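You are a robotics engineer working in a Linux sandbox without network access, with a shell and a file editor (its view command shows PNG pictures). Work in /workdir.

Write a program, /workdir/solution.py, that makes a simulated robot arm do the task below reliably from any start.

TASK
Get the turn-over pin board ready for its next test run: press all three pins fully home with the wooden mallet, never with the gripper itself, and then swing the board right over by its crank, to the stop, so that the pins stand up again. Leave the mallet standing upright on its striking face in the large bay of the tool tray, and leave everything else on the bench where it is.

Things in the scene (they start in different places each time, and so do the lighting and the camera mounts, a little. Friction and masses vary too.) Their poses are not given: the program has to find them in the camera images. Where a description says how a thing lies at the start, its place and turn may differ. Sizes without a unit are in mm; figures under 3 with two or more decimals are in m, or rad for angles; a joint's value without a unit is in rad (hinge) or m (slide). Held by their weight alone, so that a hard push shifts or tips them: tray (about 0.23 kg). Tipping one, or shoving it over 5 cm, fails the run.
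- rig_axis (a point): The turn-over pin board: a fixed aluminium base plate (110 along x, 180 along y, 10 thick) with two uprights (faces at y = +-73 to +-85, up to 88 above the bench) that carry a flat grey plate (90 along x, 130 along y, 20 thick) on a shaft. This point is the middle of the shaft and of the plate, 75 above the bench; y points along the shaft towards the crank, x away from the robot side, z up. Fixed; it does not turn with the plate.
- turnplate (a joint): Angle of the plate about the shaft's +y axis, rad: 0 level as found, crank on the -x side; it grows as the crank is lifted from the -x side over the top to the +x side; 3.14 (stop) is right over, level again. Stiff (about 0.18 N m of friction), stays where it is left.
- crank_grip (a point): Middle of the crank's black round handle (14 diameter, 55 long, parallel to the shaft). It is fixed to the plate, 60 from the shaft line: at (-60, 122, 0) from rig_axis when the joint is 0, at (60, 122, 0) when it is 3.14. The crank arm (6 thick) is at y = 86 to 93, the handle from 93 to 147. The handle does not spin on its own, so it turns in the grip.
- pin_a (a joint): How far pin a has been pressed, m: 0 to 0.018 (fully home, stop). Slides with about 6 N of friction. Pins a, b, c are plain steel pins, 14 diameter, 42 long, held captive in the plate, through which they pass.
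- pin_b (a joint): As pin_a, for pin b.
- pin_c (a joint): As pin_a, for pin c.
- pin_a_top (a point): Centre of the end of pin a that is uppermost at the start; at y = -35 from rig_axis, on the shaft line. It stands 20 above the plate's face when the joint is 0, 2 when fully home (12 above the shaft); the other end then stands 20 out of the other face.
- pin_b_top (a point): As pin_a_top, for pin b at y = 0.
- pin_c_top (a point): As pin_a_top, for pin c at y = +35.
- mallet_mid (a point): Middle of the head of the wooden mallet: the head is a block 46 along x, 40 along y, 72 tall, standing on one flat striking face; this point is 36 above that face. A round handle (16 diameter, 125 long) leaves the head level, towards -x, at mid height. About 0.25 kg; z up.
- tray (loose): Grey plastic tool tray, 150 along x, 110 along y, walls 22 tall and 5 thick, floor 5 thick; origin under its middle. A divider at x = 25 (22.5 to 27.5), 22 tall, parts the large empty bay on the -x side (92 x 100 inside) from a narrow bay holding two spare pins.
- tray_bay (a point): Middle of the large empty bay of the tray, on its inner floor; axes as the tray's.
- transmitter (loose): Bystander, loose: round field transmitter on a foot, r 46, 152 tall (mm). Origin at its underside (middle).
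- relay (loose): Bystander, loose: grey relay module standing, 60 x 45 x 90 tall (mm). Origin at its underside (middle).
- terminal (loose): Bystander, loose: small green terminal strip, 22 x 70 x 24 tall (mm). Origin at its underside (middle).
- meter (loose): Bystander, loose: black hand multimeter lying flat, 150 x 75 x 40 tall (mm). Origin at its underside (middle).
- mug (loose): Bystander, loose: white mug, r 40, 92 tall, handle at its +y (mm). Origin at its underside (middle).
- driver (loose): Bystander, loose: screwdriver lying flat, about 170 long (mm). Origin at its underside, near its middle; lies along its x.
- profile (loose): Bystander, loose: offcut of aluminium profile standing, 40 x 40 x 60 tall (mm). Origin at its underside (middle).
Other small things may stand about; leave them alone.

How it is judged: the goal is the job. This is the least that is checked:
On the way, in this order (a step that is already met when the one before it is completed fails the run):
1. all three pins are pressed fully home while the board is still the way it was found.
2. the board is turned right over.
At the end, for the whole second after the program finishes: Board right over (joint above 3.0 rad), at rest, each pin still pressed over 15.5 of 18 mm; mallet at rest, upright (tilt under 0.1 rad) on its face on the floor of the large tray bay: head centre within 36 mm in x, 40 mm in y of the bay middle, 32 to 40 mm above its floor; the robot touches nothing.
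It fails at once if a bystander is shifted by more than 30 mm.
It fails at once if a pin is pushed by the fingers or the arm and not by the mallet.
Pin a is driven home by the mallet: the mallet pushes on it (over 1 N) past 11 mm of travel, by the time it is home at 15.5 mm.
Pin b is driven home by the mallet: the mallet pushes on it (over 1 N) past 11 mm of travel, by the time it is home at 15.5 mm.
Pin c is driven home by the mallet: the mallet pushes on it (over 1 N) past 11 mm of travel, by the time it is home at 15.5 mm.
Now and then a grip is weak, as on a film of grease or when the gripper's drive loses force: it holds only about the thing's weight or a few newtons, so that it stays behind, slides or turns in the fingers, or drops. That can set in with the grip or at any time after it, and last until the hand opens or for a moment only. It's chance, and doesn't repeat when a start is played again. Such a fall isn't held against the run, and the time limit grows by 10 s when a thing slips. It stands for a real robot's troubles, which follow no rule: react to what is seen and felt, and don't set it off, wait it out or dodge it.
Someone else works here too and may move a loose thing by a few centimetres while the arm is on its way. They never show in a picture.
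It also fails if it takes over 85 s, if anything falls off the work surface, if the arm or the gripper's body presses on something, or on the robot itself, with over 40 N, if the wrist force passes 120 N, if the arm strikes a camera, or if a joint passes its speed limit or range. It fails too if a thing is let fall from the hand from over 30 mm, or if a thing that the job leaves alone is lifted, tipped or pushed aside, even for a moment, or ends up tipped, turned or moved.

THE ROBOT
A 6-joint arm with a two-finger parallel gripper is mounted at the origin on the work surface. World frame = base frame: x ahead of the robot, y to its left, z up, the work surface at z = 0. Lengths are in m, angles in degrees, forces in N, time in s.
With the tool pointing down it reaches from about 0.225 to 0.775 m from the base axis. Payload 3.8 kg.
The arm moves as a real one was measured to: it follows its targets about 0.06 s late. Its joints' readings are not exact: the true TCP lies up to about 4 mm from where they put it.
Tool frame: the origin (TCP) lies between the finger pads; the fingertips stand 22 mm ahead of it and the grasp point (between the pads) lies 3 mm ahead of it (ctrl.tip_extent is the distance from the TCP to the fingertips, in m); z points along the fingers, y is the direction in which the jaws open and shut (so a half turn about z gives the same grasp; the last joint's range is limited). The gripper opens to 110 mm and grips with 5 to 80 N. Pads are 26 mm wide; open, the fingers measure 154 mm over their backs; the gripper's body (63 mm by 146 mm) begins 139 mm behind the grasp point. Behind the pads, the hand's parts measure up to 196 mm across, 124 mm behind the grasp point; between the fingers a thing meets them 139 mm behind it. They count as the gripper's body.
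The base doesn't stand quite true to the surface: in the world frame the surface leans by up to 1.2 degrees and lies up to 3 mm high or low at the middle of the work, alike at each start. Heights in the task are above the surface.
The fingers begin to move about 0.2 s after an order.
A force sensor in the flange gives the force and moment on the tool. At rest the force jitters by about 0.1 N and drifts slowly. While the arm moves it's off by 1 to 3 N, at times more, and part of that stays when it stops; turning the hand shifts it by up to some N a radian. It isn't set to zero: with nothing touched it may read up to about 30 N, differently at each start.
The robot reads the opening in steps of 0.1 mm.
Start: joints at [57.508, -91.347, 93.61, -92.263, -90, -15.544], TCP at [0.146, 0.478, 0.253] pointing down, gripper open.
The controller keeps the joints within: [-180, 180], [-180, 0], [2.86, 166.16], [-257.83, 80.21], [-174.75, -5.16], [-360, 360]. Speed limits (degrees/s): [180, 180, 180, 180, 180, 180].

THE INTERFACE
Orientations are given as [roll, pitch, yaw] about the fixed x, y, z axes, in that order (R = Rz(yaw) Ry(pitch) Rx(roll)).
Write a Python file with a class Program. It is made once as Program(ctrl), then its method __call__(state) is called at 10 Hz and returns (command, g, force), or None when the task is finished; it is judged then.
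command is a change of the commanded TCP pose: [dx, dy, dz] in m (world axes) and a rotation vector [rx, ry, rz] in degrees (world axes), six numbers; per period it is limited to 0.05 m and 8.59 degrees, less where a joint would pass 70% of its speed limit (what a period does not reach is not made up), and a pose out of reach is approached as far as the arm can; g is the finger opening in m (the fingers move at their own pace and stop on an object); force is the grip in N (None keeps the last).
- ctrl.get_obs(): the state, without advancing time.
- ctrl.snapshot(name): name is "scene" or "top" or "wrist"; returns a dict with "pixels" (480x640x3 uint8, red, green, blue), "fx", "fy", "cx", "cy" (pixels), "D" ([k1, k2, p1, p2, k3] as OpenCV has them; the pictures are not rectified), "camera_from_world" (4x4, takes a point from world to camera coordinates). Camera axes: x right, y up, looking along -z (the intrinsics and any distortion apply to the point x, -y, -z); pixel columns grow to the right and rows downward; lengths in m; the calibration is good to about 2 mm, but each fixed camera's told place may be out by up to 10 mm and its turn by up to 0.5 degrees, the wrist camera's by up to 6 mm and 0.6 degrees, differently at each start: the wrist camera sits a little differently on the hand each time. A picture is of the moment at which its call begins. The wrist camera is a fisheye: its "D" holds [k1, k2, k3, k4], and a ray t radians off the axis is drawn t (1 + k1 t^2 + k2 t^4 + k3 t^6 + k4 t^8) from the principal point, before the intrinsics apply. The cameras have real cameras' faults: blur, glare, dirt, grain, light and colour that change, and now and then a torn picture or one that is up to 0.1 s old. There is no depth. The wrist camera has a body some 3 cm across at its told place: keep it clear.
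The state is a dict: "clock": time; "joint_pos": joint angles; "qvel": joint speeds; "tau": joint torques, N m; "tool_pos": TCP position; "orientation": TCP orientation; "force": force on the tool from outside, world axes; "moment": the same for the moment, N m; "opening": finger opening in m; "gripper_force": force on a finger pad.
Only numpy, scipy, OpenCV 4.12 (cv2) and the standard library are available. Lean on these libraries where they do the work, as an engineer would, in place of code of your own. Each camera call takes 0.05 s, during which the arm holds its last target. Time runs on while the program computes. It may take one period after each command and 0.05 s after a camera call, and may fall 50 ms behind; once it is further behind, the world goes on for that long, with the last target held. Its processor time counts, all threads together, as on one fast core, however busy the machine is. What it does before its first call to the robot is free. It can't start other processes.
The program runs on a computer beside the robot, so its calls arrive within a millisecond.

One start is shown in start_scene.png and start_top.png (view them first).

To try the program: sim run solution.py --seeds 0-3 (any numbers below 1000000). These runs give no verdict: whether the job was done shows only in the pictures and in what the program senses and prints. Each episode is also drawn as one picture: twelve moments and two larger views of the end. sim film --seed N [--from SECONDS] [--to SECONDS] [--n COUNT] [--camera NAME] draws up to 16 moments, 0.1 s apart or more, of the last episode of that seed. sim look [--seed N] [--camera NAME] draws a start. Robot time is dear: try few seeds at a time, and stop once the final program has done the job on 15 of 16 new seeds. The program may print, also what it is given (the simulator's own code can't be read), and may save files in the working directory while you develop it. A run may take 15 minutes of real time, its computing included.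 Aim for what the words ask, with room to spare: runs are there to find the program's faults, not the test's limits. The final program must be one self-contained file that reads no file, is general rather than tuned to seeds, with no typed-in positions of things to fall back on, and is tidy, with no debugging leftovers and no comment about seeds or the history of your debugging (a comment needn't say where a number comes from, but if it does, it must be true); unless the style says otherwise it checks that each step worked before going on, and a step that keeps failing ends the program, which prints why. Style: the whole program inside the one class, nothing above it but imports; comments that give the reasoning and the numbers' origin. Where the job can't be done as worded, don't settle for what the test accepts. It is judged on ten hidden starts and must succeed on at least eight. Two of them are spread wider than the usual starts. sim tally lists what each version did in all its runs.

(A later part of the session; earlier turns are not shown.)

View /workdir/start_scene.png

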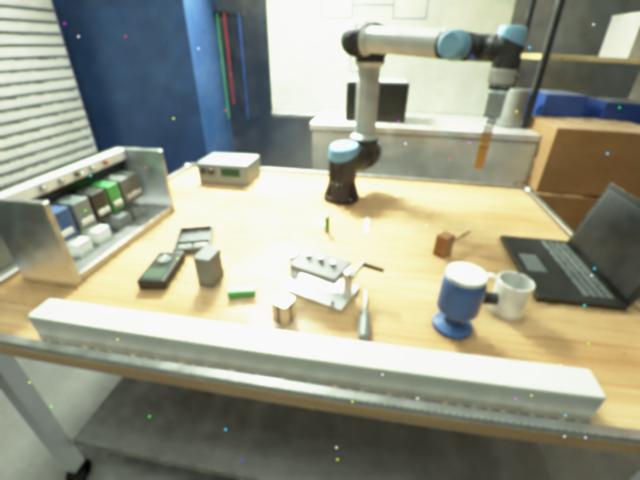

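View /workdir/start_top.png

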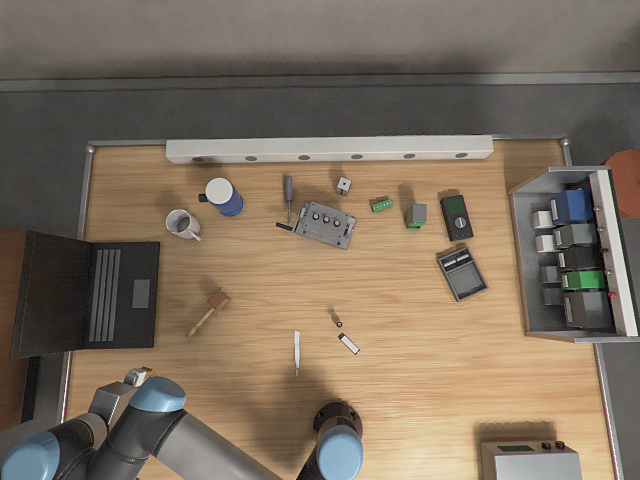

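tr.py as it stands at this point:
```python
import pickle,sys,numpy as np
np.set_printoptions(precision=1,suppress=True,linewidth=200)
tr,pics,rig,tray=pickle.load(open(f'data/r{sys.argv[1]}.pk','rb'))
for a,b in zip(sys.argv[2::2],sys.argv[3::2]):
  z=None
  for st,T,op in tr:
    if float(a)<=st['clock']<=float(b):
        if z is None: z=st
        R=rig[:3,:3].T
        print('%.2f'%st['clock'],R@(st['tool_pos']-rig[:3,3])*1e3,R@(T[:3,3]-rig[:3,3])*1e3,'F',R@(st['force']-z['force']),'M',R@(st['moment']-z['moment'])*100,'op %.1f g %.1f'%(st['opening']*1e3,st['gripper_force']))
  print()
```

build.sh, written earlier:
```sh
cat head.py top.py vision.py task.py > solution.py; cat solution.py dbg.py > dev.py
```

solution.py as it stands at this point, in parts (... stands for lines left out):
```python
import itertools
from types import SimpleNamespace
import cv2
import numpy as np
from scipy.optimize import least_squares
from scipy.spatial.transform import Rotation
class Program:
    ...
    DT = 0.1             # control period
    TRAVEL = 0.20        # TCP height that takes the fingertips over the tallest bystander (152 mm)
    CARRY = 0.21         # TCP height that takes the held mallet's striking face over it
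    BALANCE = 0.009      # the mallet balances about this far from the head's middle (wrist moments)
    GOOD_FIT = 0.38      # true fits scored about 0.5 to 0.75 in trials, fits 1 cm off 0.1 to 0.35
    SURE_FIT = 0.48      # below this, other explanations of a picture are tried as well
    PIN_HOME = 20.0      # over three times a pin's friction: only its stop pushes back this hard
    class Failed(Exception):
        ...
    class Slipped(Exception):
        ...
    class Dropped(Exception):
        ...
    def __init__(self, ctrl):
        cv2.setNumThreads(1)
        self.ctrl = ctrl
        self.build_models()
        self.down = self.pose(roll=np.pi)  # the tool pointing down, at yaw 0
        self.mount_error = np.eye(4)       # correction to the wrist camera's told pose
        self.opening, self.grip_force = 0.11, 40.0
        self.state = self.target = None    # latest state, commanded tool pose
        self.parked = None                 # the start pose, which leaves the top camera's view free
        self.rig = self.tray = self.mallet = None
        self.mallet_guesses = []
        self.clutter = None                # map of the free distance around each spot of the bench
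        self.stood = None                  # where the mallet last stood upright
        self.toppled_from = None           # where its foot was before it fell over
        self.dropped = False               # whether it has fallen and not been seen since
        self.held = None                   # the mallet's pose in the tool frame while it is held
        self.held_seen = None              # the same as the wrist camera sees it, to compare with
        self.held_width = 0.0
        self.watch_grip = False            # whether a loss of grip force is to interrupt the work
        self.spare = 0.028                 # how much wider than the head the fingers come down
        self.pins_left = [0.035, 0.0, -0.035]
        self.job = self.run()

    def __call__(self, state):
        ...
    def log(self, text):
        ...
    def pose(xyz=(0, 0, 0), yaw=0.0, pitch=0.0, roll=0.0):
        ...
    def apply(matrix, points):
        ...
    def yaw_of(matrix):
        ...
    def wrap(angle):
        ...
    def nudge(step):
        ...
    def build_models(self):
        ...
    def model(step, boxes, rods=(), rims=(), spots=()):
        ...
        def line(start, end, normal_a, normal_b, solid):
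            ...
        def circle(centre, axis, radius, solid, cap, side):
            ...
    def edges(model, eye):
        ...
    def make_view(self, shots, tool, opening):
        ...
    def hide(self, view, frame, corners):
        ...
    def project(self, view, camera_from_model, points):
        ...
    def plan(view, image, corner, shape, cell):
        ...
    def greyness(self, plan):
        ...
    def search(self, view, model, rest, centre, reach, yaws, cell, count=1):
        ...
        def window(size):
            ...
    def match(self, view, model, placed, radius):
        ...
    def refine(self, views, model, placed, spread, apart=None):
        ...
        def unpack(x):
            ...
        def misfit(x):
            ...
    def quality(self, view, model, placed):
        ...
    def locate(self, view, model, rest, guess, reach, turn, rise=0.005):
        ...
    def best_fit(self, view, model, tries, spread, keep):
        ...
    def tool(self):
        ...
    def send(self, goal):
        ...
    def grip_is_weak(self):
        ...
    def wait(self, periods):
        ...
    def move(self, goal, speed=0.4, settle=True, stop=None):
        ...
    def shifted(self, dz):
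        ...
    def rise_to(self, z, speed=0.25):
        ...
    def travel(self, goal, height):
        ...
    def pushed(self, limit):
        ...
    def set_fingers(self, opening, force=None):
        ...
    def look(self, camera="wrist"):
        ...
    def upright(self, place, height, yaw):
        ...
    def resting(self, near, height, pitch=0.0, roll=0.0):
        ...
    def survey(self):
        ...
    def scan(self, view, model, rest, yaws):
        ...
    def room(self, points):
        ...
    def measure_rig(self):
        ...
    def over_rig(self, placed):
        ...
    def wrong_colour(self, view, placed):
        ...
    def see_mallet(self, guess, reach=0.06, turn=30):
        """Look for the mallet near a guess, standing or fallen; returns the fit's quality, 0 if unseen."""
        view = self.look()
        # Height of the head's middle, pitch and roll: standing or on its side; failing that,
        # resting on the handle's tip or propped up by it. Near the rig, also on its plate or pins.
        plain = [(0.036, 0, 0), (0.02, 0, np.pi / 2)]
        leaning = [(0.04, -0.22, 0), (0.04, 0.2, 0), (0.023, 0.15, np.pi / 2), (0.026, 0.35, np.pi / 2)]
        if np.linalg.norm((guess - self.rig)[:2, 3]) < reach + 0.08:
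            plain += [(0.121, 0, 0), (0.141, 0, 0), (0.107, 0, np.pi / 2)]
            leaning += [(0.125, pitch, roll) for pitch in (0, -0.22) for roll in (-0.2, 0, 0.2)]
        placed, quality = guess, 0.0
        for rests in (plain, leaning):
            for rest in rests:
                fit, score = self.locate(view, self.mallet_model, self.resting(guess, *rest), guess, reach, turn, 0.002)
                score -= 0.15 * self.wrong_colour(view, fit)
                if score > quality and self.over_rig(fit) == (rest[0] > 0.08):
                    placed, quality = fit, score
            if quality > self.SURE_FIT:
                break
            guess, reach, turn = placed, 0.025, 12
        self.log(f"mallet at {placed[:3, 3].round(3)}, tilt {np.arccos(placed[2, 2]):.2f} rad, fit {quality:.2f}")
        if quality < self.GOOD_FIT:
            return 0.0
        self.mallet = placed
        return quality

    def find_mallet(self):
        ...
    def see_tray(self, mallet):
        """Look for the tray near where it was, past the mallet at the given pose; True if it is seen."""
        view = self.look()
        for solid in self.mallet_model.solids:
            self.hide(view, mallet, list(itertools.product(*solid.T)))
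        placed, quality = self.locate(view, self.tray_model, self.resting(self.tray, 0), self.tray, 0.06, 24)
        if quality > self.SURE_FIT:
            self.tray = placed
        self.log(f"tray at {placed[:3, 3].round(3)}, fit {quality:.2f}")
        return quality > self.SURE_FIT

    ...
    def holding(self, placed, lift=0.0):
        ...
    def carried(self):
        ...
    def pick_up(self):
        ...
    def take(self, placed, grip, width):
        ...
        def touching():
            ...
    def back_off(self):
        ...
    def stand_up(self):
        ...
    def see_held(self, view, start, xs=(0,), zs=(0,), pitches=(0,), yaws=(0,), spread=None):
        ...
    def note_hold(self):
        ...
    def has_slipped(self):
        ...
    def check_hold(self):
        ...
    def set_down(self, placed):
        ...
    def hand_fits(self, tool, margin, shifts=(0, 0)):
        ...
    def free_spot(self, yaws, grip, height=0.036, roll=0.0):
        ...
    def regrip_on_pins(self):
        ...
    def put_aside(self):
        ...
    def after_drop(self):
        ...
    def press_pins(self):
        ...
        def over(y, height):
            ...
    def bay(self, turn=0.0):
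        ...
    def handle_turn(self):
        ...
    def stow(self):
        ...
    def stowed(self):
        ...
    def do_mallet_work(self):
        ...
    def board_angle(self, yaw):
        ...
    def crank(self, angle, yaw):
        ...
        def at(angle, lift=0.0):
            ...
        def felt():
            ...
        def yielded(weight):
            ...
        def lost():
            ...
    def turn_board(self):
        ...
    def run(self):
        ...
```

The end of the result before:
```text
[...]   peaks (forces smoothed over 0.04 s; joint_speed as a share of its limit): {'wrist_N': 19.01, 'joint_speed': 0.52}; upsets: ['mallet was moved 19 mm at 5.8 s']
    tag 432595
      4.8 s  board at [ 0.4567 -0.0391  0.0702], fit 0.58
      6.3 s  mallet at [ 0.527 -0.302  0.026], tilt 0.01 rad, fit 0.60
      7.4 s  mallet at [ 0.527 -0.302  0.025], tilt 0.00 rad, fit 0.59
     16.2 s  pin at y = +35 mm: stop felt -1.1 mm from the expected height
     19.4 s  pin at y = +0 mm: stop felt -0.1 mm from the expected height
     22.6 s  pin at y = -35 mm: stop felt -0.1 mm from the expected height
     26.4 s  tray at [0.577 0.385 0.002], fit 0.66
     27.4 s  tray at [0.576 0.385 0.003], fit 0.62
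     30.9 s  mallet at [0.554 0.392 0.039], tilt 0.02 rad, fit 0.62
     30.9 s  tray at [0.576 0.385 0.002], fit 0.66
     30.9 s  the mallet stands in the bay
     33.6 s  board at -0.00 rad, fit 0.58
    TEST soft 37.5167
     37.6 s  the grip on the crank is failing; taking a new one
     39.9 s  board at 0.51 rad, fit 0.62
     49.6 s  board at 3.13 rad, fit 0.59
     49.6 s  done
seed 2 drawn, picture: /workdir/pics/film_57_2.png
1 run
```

```bash
cd /workdir; python3 tr.py 321182 17.7 21.6 | cut -c1-150; sim film --seed 9 --from 17.7 --to 21.6 --n 8 --camera wrist
```

View /workdir/pics/part_5_9.png

```text
17.73 [ 22.5  20.  135.8] [ 23.3  19.2 128.8] F [0. 0. 0.] M [0. 0. 0.] op 68.1 g 0.0
19.57 [ 23.   19.9 133.2] [ 24.1  18.4 121.6] F [-0.8 -0.5  0.4] M [ 4.4  0.5 -1.2] op 67.9 g 0.0
19.68 [ 23.7  18.9 125.8] [ 24.8  17.5 114.4] F [ 0.3 -0.  -0.2] M [-8.3 -9.4 -0.9] op 67.9 g 0.0
19.77 [ 24.4  18.  118.4] [ 25.6  16.7 107.2] F [0.5 0.3 0.8] M [-14.4 -15.4  -0.6] op 67.9 g 0.0
19.88 [ 25.2  17.2 111.2] [ 26.3  15.9 100. ] F [-0.1 -0.1  0.2] M [-18.2 -20.    0.3] op 67.9 g 0.0
19.98 [ 26.   16.3 104.1] [27.1 15.  92.8] F [-0.5  0.5  0.7] M [-24.7 -26.6  -1.5] op 67.9 g 0.0
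20.07 [26.7 15.5 96.8] [27.9 14.2 85.6] F [ 0.6 -0.3 -0.4] M [-30.9 -32.5  -1.3] op 67.9 g 0.0
20.18 [27.5 14.7 89.6] [28.6 13.3 78.4] F [1.3 0.1 0.3] M [-36.3 -37.7  -1.3] op 67.9 g 0.0
20.27 [28.3 13.9 82.4] [28.2 13.8 76.1] F [ 0.5 -0.2 -0.2] M [-42.9 -42.4  -3.1] op 67.9 g 0.0
20.38 [28.5 13.3 77. ] [27.7 14.2 73.8] F [ 0.3 -0.1 -1. ] M [-55.5 -54.8  -2.4] op 67.9 g 0.0
20.48 [28.  14.  74.8] [27.3 14.6 71.4] F [ 0.5 -0.9 -0.1] M [-45.6 -45.6  -3.1] op 67.9 g 0.0
20.57 [27.6 14.4 72.7] [26.8 15.  69.1] F [-0.1 -0.5  0.3] M [-45.4 -46.4  -1.4] op 67.9 g 0.0
20.68 [27.1 14.9 70.4] [26.4 15.4 66.8] F [ 0.9 -0.3  0.5] M [-46.9 -45.5  -2.5] op 67.9 g 0.0
20.77 [26.7 15.2 68.1] [26.4 15.4 66.8] F [ 0.4 -0.8 -0.1] M [-46.2 -46.3  -1.6] op 67.9 g 0.0
20.88 [26.4 15.5 66.8] [26.4 15.4 66.8] F [ 0.2 -0.4  0.2] M [-46.8 -46.7  -2.1] op 67.9 g 0.0
20.98 [26.4 15.5 66.8] [26.4 15.4 66.8] F [ 0.7 -0.9  0.7] M [-47.5 -45.5  -0.5] op 67.9 g 0.0
21.07 [26.4 15.5 66.8] [26.4 15.4 66.8] F [ 0.4 -0.7  0.2] M [-47.  -45.7  -1.7] op 67.9 g 0.0
21.18 [26.4 15.5 66.8] [26.4 15.4 66.8] F [ 0.1 -0.8  0.3] M [-46.7 -46.6  -1.2] op 42.0 g 0.0
21.27 [26.4 15.5 66.8] [26.4 15.4 66.8] F [ 0.1 -0.6  0.4] M [-45.9 -47.5  -2.3] op 38.1 g 49.9
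21.38 [26.5 15.5 66.8] [24.2 16.9 74.3] F [ 0.3 -1.   0.3] M [-44.7 -46.2  -1.7] op 38.1 g 49.9

picture: /workdir/pics/part_5_9.png
```

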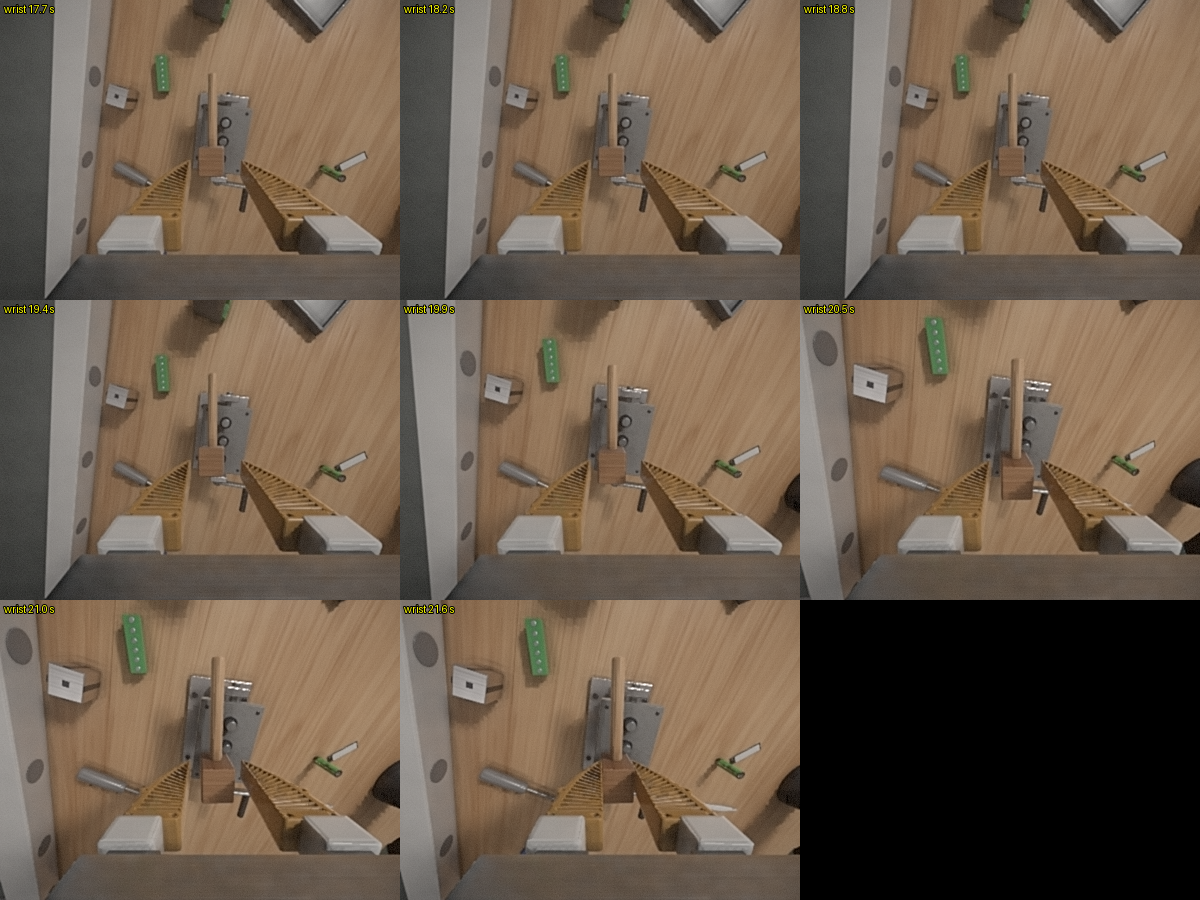

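```bash
cd /workdir; python3 tr.py 321182 12.9 14.1 | cut -c1-150; sim run solution.py --seeds 100-107 | grep -vE "printed|drawn"
```

```text
12.97 [-44.   83.  136.3] [ -9.6  46.4 136.7] F [0. 0. 0.] M [0. 0. 0.] op 38.0 g 50.0
13.07 [-20.2  57.9 136.3] [ -0.2  35.7 136.9] F [ 0.2  1.3 -0.2] M [-20.8 -15.9  -0. ] op 38.0 g 50.0
13.17 [ -5.5  41.5 136.2] [ -0.2  35.6 128.7] F [-0.6 -2.  -0.2] M [-25.  -15.6   1.7] op 38.0 g 50.0
13.27 [  0.1  35.2 133.1] [ -0.1  35.4 112.5] F [ 0.7 -1.2  3.7] M [-24.2 -11.2   2.6] op 48.1 g 0.0
13.37 [  0.3  35.2 121.7] [-0.1 35.2 96.2] F [-0.3 -0.5  4. ] M [-13.   -2.4   1.5] op 49.8 g 0.0
13.47 [  0.7  35.6 105.9] [-0.  35.1 88.1] F [ 6.6  6.5 26.4] M [ 176.9 -302.7   25.8] op 50.1 g 14.2
13.57 [  7.2  36.1 100.2] [-0.  35.1 88.1] F [30.  24.1 96.8] M [  701.3 -1242.8    94.6] op 24.3 g 48.4
13.67 [ 9.1 36.7 99.7] [-0.1 35.2 94.6] F [ 22.5  29.7 106.8] M [ 890.6 -983.    85.9] op 10.9 g 71.9
13.77 [  7.4  37.2 100.9] [ -0.1  35.3 107.5] F [16.5 25.2 74.4] M [ 784.2 -676.4   64.2] op 8.8 g 66.1
13.87 [  3.1  36.8 105.4] [ -0.1  35.5 120.4] F [ 3.9  9.8 25.9] M [ 301.7 -129.7   16.9] op 2.1 g 26.1
13.97 [  0.1  35.7 114.1] [ -0.2  35.5 126.9] F [ 1.  -0.8  1.7] M [-14.6   5.    2.2] op 0.4 g 0.0
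14.07 [  0.1  35.5 123.6] [ -0.2  35.6 135.2] F [ 0.1 -0.   2.9] M [-11.   -3.2   2.7] op 0.4 g 0.0

seed 100: ran (45.26 s, 1.16 s of it while the program computed)
  peaks (forces smoothed over 0.04 s; joint_speed as a share of its limit): {'wrist_N': 25.26, 'joint_speed': 0.54}
      5.1 s  board at [ 0.5225 -0.1116  0.0699], fit 0.50
      7.2 s  mallet at [0.481 0.387 0.035], tilt 0.01 rad, fit 0.56
      8.2 s  mallet at [0.48  0.387 0.036], tilt 0.00 rad, fit 0.55
     17.1 s  pin at y = +35 mm: stop felt -2.9 mm from the expected height
     20.2 s  pin at y = +0 mm: stop felt -0.2 mm from the expected height
     23.5 s  pin at y = -35 mm: stop felt -0.6 mm from the expected height
     26.4 s  tray at [ 0.392 -0.339 -0.006], fit 0.68
     27.5 s  tray at [ 0.392 -0.339 -0.005], fit 0.70
     30.9 s  mallet at [ 0.37  -0.335  0.032], tilt 0.01 rad, fit 0.51
     30.9 s  tray at [ 0.392 -0.339 -0.007], fit 0.72
     30.9 s  the mallet stands in the bay
     33.5 s  board at 0.00 rad, fit 0.60
     43.7 s  board at 3.14 rad, fit 0.60
     43.7 s  done
seed 101: ran (42.89 s, 1.09 s of it while the program computed)
  peaks (forces smoothed over 0.04 s; joint_speed as a share of its limit): {'wrist_N': 25.74, 'joint_speed': 0.63}
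      4.4 s  board at [0.4584 0.042  0.074 ], fit 0.63
      6.3 s  mallet at [ 0.536 -0.331  0.033], tilt 0.01 rad, fit 0.51
      7.3 s  mallet at [ 0.537 -0.33   0.032], tilt 0.01 rad, fit 0.56
     15.4 s  pin at y = +35 mm: stop felt +4.0 mm from the expected height
     18.5 s  pin at y = +0 mm: stop felt -0.3 mm from the expected height
     21.7 s  pin at y = -35 mm: stop felt -0.8 mm from the expected height
     24.3 s  tray at [0.484 0.261 0.003], fit 0.68
     25.3 s  tray at [0.483 0.261 0.005], fit 0.69
     28.7 s  mallet at [0.463 0.256 0.039], tilt 0.02 rad, fit 0.60
     28.7 s  tray at [0.485 0.256 0.003], fit 0.61
     28.7 s  the mallet stands in the bay
     31.2 s  board at 0.01 rad, fit 0.61
     41.4 s  board at 3.13 rad, fit 0.65
     41.4 s  done
seed 102: ran (55.13 s, 1.62 s of it while the program computed)
  peaks (forces smoothed over 0.04 s; joint_speed as a share of its limit): {'wrist_N': 42.52, 'joint_speed': 0.56}; upsets: ['mallet was moved 26 mm at 5.7 s']
      4.5 s  board at [0.4992 0.0539 0.0681], fit 0.58
      6.3 s  mallet at [ 0.292 -0.358  0.024], tilt 0.01 rad, fit 0.59
      7.5 s  mallet at [ 0.292 -0.358  0.023], tilt 0.01 rad, fit 0.57
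      9.9 s  the grip on the mallet is failing; taking a new one
     12.6 s  mallet at [ 0.292 -0.358  0.023], tilt 0.01 rad, fit 0.57
     13.3 s  mallet at [ 0.293 -0.358  0.023], tilt 0.01 rad, fit 0.58
     15.9 s  the grip on the mallet is failing; taking a new one
     18.0 s  mallet at [ 0.292 -0.359  0.024], tilt 0.01 rad, fit 0.57
     18.7 s  mallet at [ 0.292 -0.359  0.024], tilt 0.01 rad, fit 0.59
     27.4 s  pin at y = +35 mm: stop felt +0.7 mm from the expected height
     30.5 s  pin at y = +0 mm: stop felt -0.2 mm from the expected height
     33.7 s  pin at y = -35 mm: stop felt -0.2 mm from the expected height
     36.6 s  tray at [ 0.588  0.329 -0.002], fit 0.73
     37.7 s  tray at [ 0.588  0.329 -0.001], fit 0.67
     41.1 s  mallet at [0.567 0.332 0.033], tilt 0.01 rad, fit 0.60
     41.1 s  tray at [ 0.588  0.33  -0.002], fit 0.70
     41.1 s  the mallet stands in the bay
     43.6 s  board at 0.01 rad, fit 0.60
     53.6 s  board at 3.14 rad, fit 0.57
     53.6 s  done
seed 103: ran (47.63 s, 1.02 s of it while the program computed)
  peaks (forces smoothed over 0.04 s; joint_speed as a share of its limit): {'wrist_N': 27.8, 'joint_speed': 0.6}; upsets: ['mallet was moved 18 mm at 1.2 s']
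      5.7 s  board at [ 0.6623 -0.1912  0.0676], fit 0.58
      8.4 s  mallet at [0.367 0.383 0.036], tilt 0.01 rad, fit 0.66
      9.5 s  mallet at [0.366 0.383 0.037], tilt 0.00 rad, fit 0.68
     19.3 s  pin at y = +35 mm: stop felt -3.5 mm from the expected height
     22.5 s  pin at y = +0 mm: stop felt -0.3 mm from the expected height
     25.8 s  pin at y = -35 mm: stop felt -0.3 mm from the expected height
     28.9 s  tray at [ 0.388 -0.256 -0.007], fit 0.75
     30.0 s  tray at [ 0.388 -0.256 -0.005], fit 0.70
     33.4 s  mallet at [ 0.365 -0.263  0.032], tilt 0.00 rad, fit 0.68
     33.4 s  tray at [ 0.388 -0.256 -0.005], fit 0.71
     33.4 s  the mallet stands in the bay
     35.9 s  board at 0.01 rad, fit 0.66
     46.1 s  board at 3.14 rad, fit 0.62
     46.1 s  done
seed 104: ran (45.34 s, 0.84 s of it while the program computed)
  peaks (forces smoothed over 0.04 s; joint_speed as a share of its limit): {'wrist_N': 23.36, 'joint_speed': 0.42}
      4.8 s  board at [ 0.5945 -0.0442  0.0722], fit 0.58
      6.8 s  mallet at [0.367 0.382 0.038], tilt 0.01 rad, fit 0.52
      7.8 s  mallet at [0.366 0.382 0.038], tilt 0.01 rad, fit 0.57
     17.0 s  pin at y = +35 mm: stop felt -4.2 mm from the expected height
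     20.3 s  pin at y = +0 mm: stop felt -0.3 mm from the expected height
     23.5 s  pin at y = -35 mm: stop felt -0.3 mm from the expected height
     26.5 s  tray at [ 0.534 -0.294 -0.006], fit 0.71
     27.5 s  tray at [ 0.53  -0.294 -0.005], fit 0.57
     31.0 s  mallet at [ 0.507 -0.296  0.032], tilt 0.01 rad, fit 0.56
     31.0 s  tray at [ 0.534 -0.294 -0.006], fit 0.69
     31.0 s  the mallet stands in the bay
     33.6 s  board at -0.01 rad, fit 0.63
     43.8 s  board at 3.15 rad, fit 0.60
     43.8 s  done
seed 105: ran (51.23 s, 1.62 s of it while the program computed)
  peaks (forces smoothed over 0.04 s; joint_speed as a share of its limit): {'wrist_N': 24.09, 'joint_speed': 0.44}; upsets: ['mallet was moved 29 mm at 6.5 s']
      5.2 s  board at [ 0.6214 -0.0532  0.0702], fit 0.59
      6.9 s  mallet at [ 0.45  -0.431  0.033], tilt 0.21 rad, fit 0.52
      8.3 s  mallet at [ 0.453 -0.435  0.027], tilt 0.02 rad, fit 0.49
     10.8 s  the grip on the mallet is failing; taking a new one
     13.8 s  mallet at [ 0.453 -0.435  0.028], tilt 0.02 rad, fit 0.52
     14.5 s  mallet at [ 0.452 -0.435  0.028], tilt 0.02 rad, fit 0.52
     22.9 s  pin at y = +35 mm: stop felt +2.3 mm from the expected height
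     26.2 s  pin at y = +0 mm: stop felt -0.3 mm from the expected height
     29.3 s  pin at y = -35 mm: stop felt -0.1 mm from the expected height
     32.6 s  tray at [0.447 0.313 0.003], fit 0.79
     33.5 s  tray at [0.445 0.314 0.005], fit 0.68
     36.9 s  mallet at [0.424 0.308 0.042], tilt 0.01 rad, fit 0.61
     36.9 s  tray at [0.445 0.314 0.005], fit 0.74
     36.9 s  the mallet stands in the bay
     39.6 s  board at -0.01 rad, fit 0.69
     49.7 s  board at 3.12 rad, fit 0.67
     49.7 s  done
seed 106: ran (49.84 s, 1.24 s of it while the program computed)
  peaks (forces smoothed over 0.04 s; joint_speed as a share of its limit): {'wrist_N': 24.08, 'joint_speed': 0.56}
      4.9 s  board at [0.5769 0.0078 0.0726], fit 0.61
      6.5 s  mallet at [0.506 0.358 0.037], tilt 0.01 rad, fit 0.58
      7.5 s  mallet at [0.506 0.359 0.037], tilt 0.01 rad, fit 0.61
     10.1 s  the grip on the mallet is failing; taking a new one
     12.0 s  mallet at [0.507 0.358 0.037], tilt 0.01 rad, fit 0.57
     12.7 s  mallet at [0.507 0.358 0.037], tilt 0.01 rad, fit 0.62
     21.1 s  pin at y = +35 mm: stop felt -2.4 mm from the expected height
     24.3 s  pin at y = +0 mm: stop felt -0.4 mm from the expected height
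     27.6 s  pin at y = -35 mm: stop felt -0.5 mm from the expected height
     30.8 s  tray at [ 0.374 -0.331 -0.005], fit 0.71
     31.9 s  tray at [ 0.374 -0.33  -0.004], fit 0.74
     35.4 s  mallet at [ 0.352 -0.321  0.035], tilt 0.01 rad, fit 0.62
     35.4 s  tray at [ 0.374 -0.33  -0.005], fit 0.78
     35.4 s  the mallet stands in the bay
     38.2 s  board at 0.01 rad, fit 0.69
     48.3 s  board at 3.13 rad, fit 0.65
     48.3 s  done
seed 107: ran (45.8 s, 1.2 s of it while the program computed)
  peaks (forces smoothed over 0.04 s; joint_speed as a share of its limit): {'wrist_N': 24.06, 'joint_speed': 0.52}
      5.2 s  board at [ 0.5858 -0.11    0.0662], fit 0.63
      6.7 s  mallet at [ 0.36  -0.265  0.027], tilt 0.01 rad, fit 0.67
      7.7 s  mallet at [ 0.361 -0.264  0.026], tilt 0.01 rad, fit 0.66
     15.9 s  pin at y = +35 mm: stop felt +0.3 mm from the expected height
     19.2 s  pin at y = +0 mm: stop felt -0.4 mm from the expected height
     22.4 s  pin at y = -35 mm: stop felt -0.3 mm from the expected height
     26.5 s  tray at [0.467 0.44  0.002], fit 0.72
     27.4 s  tray at [0.467 0.441 0.004], fit 0.66
     30.9 s  mallet at [0.447 0.446 0.037], tilt 0.01 rad, fit 0.64
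     30.9 s  tray at [0.467 0.44  0.002], fit 0.71
     30.9 s  the mallet stands in the bay
     34.0 s  board at 0.01 rad, fit 0.66
     44.3 s  board at 3.14 rad, fit 0.63
     44.3 s  done
8 run
```

```bash
cd /workdir; python3 - <<'E'
s=open('task.py').read()
old=s[s.index("        placed, quality = guess, 0.0\n"):s.index("            if quality > self.SURE_FIT:\n                break\n            guess")]
s=s.replace(old,"""        if not self.held_width:  # never gripped yet, so it still stands as it started
            plain, leaning = plain[:1], []
        placed, quality = guess, 0.0
        for rests, handicap in ((plain, 0), (leaning, 0.08)):  # a leaning pose has to fit clearly better
            to_beat = quality + handicap
            for rest in rests:
                fit, score = self.locate(view, self.mallet_model, self.resting(guess, *rest), guess, reach, turn, 0.002)
                score -= 0.15 * self.wrong_colour(view, fit)
                if score > max(quality, to_beat) and self.over_rig(fit) == (rest[0] > 0.08):
                    placed, quality = fit, score
""")
open('task.py','w').write(s)
s=open('top.py').read()
s=s.replace("self.held_width = 0.0\n","self.held_width = 0.0              # width of the part last gripped\n")
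open('top.py','w').write(s)
E
sh build.sh; sed -n '1,/ motion$/p' solution.py | sed -n '1,80p'; sim run solution.py --seeds 200-207 > a.txt; grep -vE "printed|drawn|tray at" a.txt
```

```text
import itertools
from types import SimpleNamespace

import cv2
import numpy as np
from scipy.optimize import least_squares
from scipy.spatial.transform import Rotation


class Program:
    """Press the pins with the mallet, stand the mallet in the tray, crank the board over.

    Things are found by matching edge models, built from the task's dimensions, first in the
    top camera and then from close by in the wrist camera. The job is written as generators
    that yield one command per period. Poses are 4x4 matrices; units are m, rad, N and s
    unless a comment says mm.
    """

    DT = 0.1             # control period
    TRAVEL = 0.20        # TCP height that takes the fingertips over the tallest bystander (152 mm)
    CARRY = 0.21         # TCP height that takes the held mallet's striking face over it
    BALANCE = 0.009      # the mallet balances about this far from the head's middle (wrist moments)
    GOOD_FIT = 0.38      # true fits scored about 0.5 to 0.75 in trials, fits 1 cm off 0.1 to 0.35
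    SURE_FIT = 0.48      # below this, other explanations of a picture are tried as well
    PIN_HOME = 20.0      # over three times a pin's friction: only its stop pushes back this hard

    class Failed(Exception):
        """A step keeps failing; the program ends."""

    class Slipped(Exception):
        """The grip on the mallet has gone weak, or the mallet has moved in it."""

    class Dropped(Exception):
        """The mallet has left the fingers."""

    def __init__(self, ctrl):
        cv2.setNumThreads(1)
        self.ctrl = ctrl
        self.build_models()
        self.down = self.pose(roll=np.pi)  # the tool pointing down, at yaw 0
        self.mount_error = np.eye(4)       # correction to the wrist camera's told pose
        self.opening, self.grip_force = 0.11, 40.0
        self.state = self.target = None    # latest state, commanded tool pose
        self.parked = None                 # the start pose, which leaves the top camera's view free
        self.rig = self.tray = self.mallet = None
        self.mallet_guesses = []
        self.clutter = None                # map of the free distance around each spot of the bench
        self.stood = None                  # where the mallet last stood upright
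        self.toppled_from = None           # where its foot was before it fell over
        self.dropped = False               # whether it has fallen and not been seen since
        self.held = None                   # the mallet's pose in the tool frame while it is held
        self.held_seen = None              # the same as the wrist camera sees it, to compare with
        self.held_width = 0.0              # width of the part last gripped
        self.watch_grip = False            # whether a loss of grip force is to interrupt the work
        self.spare = 0.028                 # how much wider than the head the fingers come down
        self.pins_left = [0.035, 0.0, -0.035]
        self.job = self.run()

    def __call__(self, state):
        self.state = state
        try:
            return next(self.job, None)
        except self.Failed as reason:
            print(f"Stopped at {state['clock']:.1f} s: {reason}")
            return None

    def log(self, text):
        print(f"{self.state['clock']:5.1f} s  {text}")

    # ------------------------------------------------------------------ geometry

    @staticmethod
    def pose(xyz=(0, 0, 0), yaw=0.0, pitch=0.0, roll=0.0):
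        matrix = np.eye(4)
        matrix[:3, :3] = Rotation.from_euler("xyz", [roll, pitch, yaw]).as_matrix()
        matrix[:3, 3] = xyz
        return matrix

    @staticmethod
    def apply(matrix, points):
seed 200: ran (44.91 s, 0.81 s of it while the program computed)
  peaks (forces smoothed over 0.04 s; joint_speed as a share of its limit): {'wrist_N': 23.17, 'joint_speed': 0.57}
      4.9 s  board at [ 0.5728 -0.0043  0.0685], fit 0.59
      6.3 s  mallet at [0.521 0.295 0.031], tilt 0.01 rad, fit 0.62
      7.3 s  mallet at [0.521 0.295 0.032], tilt 0.00 rad, fit 0.59
     16.2 s  pin at y = +35 mm: stop felt -2.5 mm from the expected height
     19.5 s  pin at y = +0 mm: stop felt -0.4 mm from the expected height
     22.7 s  pin at y = -35 mm: stop felt -0.4 mm from the expected height
     30.5 s  mallet at [ 0.515 -0.385  0.029], tilt 0.01 rad, fit 0.57
     30.5 s  the mallet stands in the bay
     33.1 s  board at 0.01 rad, fit 0.62
     43.4 s  board at 3.13 rad, fit 0.58
     43.4 s  done
seed 201: ran (44.34 s, 0.64 s of it while the program computed)
  peaks (forces smoothed over 0.04 s; joint_speed as a share of its limit): {'wrist_N': 24.48, 'joint_speed': 0.57}
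      5.1 s  board at [ 0.5336 -0.1396  0.067 ], fit 0.60
      6.7 s  mallet at [0.543 0.232 0.031], tilt 0.00 rad, fit 0.60
      7.6 s  mallet at [0.543 0.232 0.032], tilt 0.01 rad, fit 0.59
     16.6 s  pin at y = +35 mm: stop felt -3.3 mm from the expected height
     19.7 s  pin at y = +0 mm: stop felt +0.1 mm from the expected height
     22.9 s  pin at y = -35 mm: stop felt -0.1 mm from the expected height
     30.2 s  mallet at [ 0.388 -0.335  0.028], tilt 0.02 rad, fit 0.65
     30.2 s  the mallet stands in the bay
     32.7 s  board at 0.01 rad, fit 0.66
     42.8 s  board at 3.14 rad, fit 0.65
     42.8 s  done
seed 202: ran (50.58 s, 1.38 s of it while the program computed)
  peaks (forces smoothed over 0.04 s; joint_speed as a share of its limit): {'wrist_N': 42.2, 'joint_speed': 0.61}
      4.8 s  board at [0.5583 0.0389 0.0703], fit 0.59
      6.6 s  mallet at [ 0.382 -0.284  0.025], tilt 0.02 rad, fit 0.56
      7.5 s  mallet at [ 0.383 -0.283  0.025], tilt 0.02 rad, fit 0.60
      9.9 s  the grip on the mallet is failing; taking a new one
     13.2 s  mallet at [ 0.383 -0.283  0.025], tilt 0.02 rad, fit 0.57
     13.9 s  mallet at [ 0.383 -0.283  0.025], tilt 0.02 rad, fit 0.58
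     22.7 s  pin at y = +35 mm: stop felt -2.5 mm from the expected height
     25.9 s  pin at y = +0 mm: stop felt +0.2 mm from the expected height
     29.0 s  pin at y = -35 mm: stop felt +0.2 mm from the expected height
     36.5 s  mallet at [0.349 0.265 0.04 ], tilt 0.01 rad, fit 0.73
     36.5 s  the mallet stands in the bay
     39.0 s  board at -0.02 rad, fit 0.63
     49.1 s  board at 3.15 rad, fit 0.62
     49.1 s  done
seed 203: ran (47.03 s, 0.82 s of it while the program computed)
  peaks (forces smoothed over 0.04 s; joint_speed as a share of its limit): {'wrist_N': 23.19, 'joint_speed': 0.57}; upsets: ['mallet was moved 23 mm at 7.7 s']
      5.7 s  board at [ 0.6614 -0.1761  0.062 ], fit 0.63
      8.2 s  mallet at [0.322 0.314 0.033], tilt 0.01 rad, fit 0.58
      9.1 s  mallet at [0.322 0.313 0.034], tilt 0.00 rad, fit 0.60
     18.4 s  pin at y = +35 mm: stop felt -0.0 mm from the expected height
     21.6 s  pin at y = +0 mm: stop felt -0.2 mm from the expected height
     24.9 s  pin at y = -35 mm: stop felt -0.2 mm from the expected height
     32.6 s  mallet at [ 0.535 -0.384  0.022], tilt 0.02 rad, fit 0.65
     32.6 s  the mallet stands in the bay
     35.1 s  board at 0.01 rad, fit 0.68
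     45.5 s  board at 3.14 rad, fit 0.66
     45.5 s  done
seed 204: ran (44.6 s, 0.7 s of it while the program computed)
  peaks (forces smoothed over 0.04 s; joint_speed as a share of its limit): {'wrist_N': 26.32, 'joint_speed': 0.46}
      4.6 s  board at [0.5221 0.0367 0.0695], fit 0.58
      6.0 s  mallet at [0.398 0.25  0.032], tilt 0.01 rad, fit 0.65
      6.8 s  mallet at [0.398 0.25  0.032], tilt 0.01 rad, fit 0.68
     15.5 s  pin at y = +35 mm: stop felt -2.8 mm from the expected height
     18.8 s  pin at y = +0 mm: stop felt -0.5 mm from the expected height
     21.9 s  pin at y = -35 mm: stop felt -0.2 mm from the expected height
     29.9 s  mallet at [ 0.448 -0.418  0.028], tilt 0.01 rad, fit 0.64
     29.9 s  the mallet stands in the bay
     32.9 s  board at 0.01 rad, fit 0.68
     43.1 s  board at 3.14 rad, fit 0.66
     43.1 s  done
seed 205: ran (45.33 s, 0.73 s of it while the program computed)
  peaks (forces smoothed over 0.04 s; joint_speed as a share of its limit): {'wrist_N': 22.73, 'joint_speed': 0.42}; upsets: ['mallet was moved 21 mm at 1.7 s']
      5.4 s  board at [ 0.6325 -0.1151  0.0716], fit 0.62
      7.4 s  mallet at [0.429 0.3   0.038], tilt 0.01 rad, fit 0.63
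      8.3 s  mallet at [0.429 0.3   0.037], tilt 0.01 rad, fit 0.62
     17.4 s  pin at y = +35 mm: stop felt -4.0 mm from the expected height
     20.5 s  pin at y = +0 mm: stop felt +0.2 mm from the expected height
     23.8 s  pin at y = -35 mm: stop felt -0.2 mm from the expected height
     31.1 s  mallet at [ 0.489 -0.403  0.031], tilt 0.01 rad, fit 0.66
     31.1 s  the mallet stands in the bay
     33.5 s  board at 0.00 rad, fit 0.65
     43.8 s  board at 3.13 rad, fit 0.66
     43.8 s  done
seed 206: ran (45.63 s, 0.92 s of it while the program computed)
  peaks (forces smoothed over 0.04 s; joint_speed as a share of its limit): {'wrist_N': 20.78, 'joint_speed': 0.48}; upsets: ['mallet was moved 22 mm at 7.1 s']
      5.5 s  board at [ 0.684  -0.0966  0.0673], fit 0.57
      7.3 s  mallet at [ 0.389 -0.313  0.029], tilt 0.01 rad, fit 0.46
      8.3 s  mallet at [ 0.39  -0.312  0.028], tilt 0.01 rad, fit 0.50
     16.7 s  pin at y = +35 mm: stop felt +1.6 mm from the expected height
     19.9 s  pin at y = +0 mm: stop felt -0.3 mm from the expected height
     23.2 s  pin at y = -35 mm: stop felt -0.4 mm from the expected height
     31.2 s  mallet at [0.47  0.332 0.035], tilt 0.01 rad, fit 0.63
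     31.2 s  the mallet stands in the bay
     34.0 s  board at -0.00 rad, fit 0.69
     44.2 s  board at 3.13 rad, fit 0.68
     44.2 s  done
seed 207: ran (44.73 s, 0.72 s of it while the program computed)
  peaks (forces smoothed over 0.04 s; joint_speed as a share of its limit): {'wrist_N': 25.72, 'joint_speed': 0.42}; upsets: ['mallet was moved 16 mm at 5.4 s']
      4.9 s  board at [ 0.5163 -0.1     0.0707], fit 0.62
      6.3 s  mallet at [ 0.496 -0.349  0.028], tilt 0.01 rad, fit 0.58
      7.3 s  mallet at [ 0.496 -0.348  0.028], tilt 0.02 rad, fit 0.58
     15.2 s  pin at y = +35 mm: stop felt +0.8 mm from the expected height
     18.4 s  pin at y = +0 mm: stop felt -0.5 mm from the expected height
     21.6 s  pin at y = -35 mm: stop felt +0.0 mm from the expected height
     29.9 s  mallet at [0.506 0.461 0.04 ], tilt 0.01 rad, fit 0.64
     29.9 s  the mallet stands in the bay
     32.9 s  board at 0.01 rad, fit 0.65
     43.2 s  board at 3.14 rad, fit 0.65
     43.2 s  done
8 run
```

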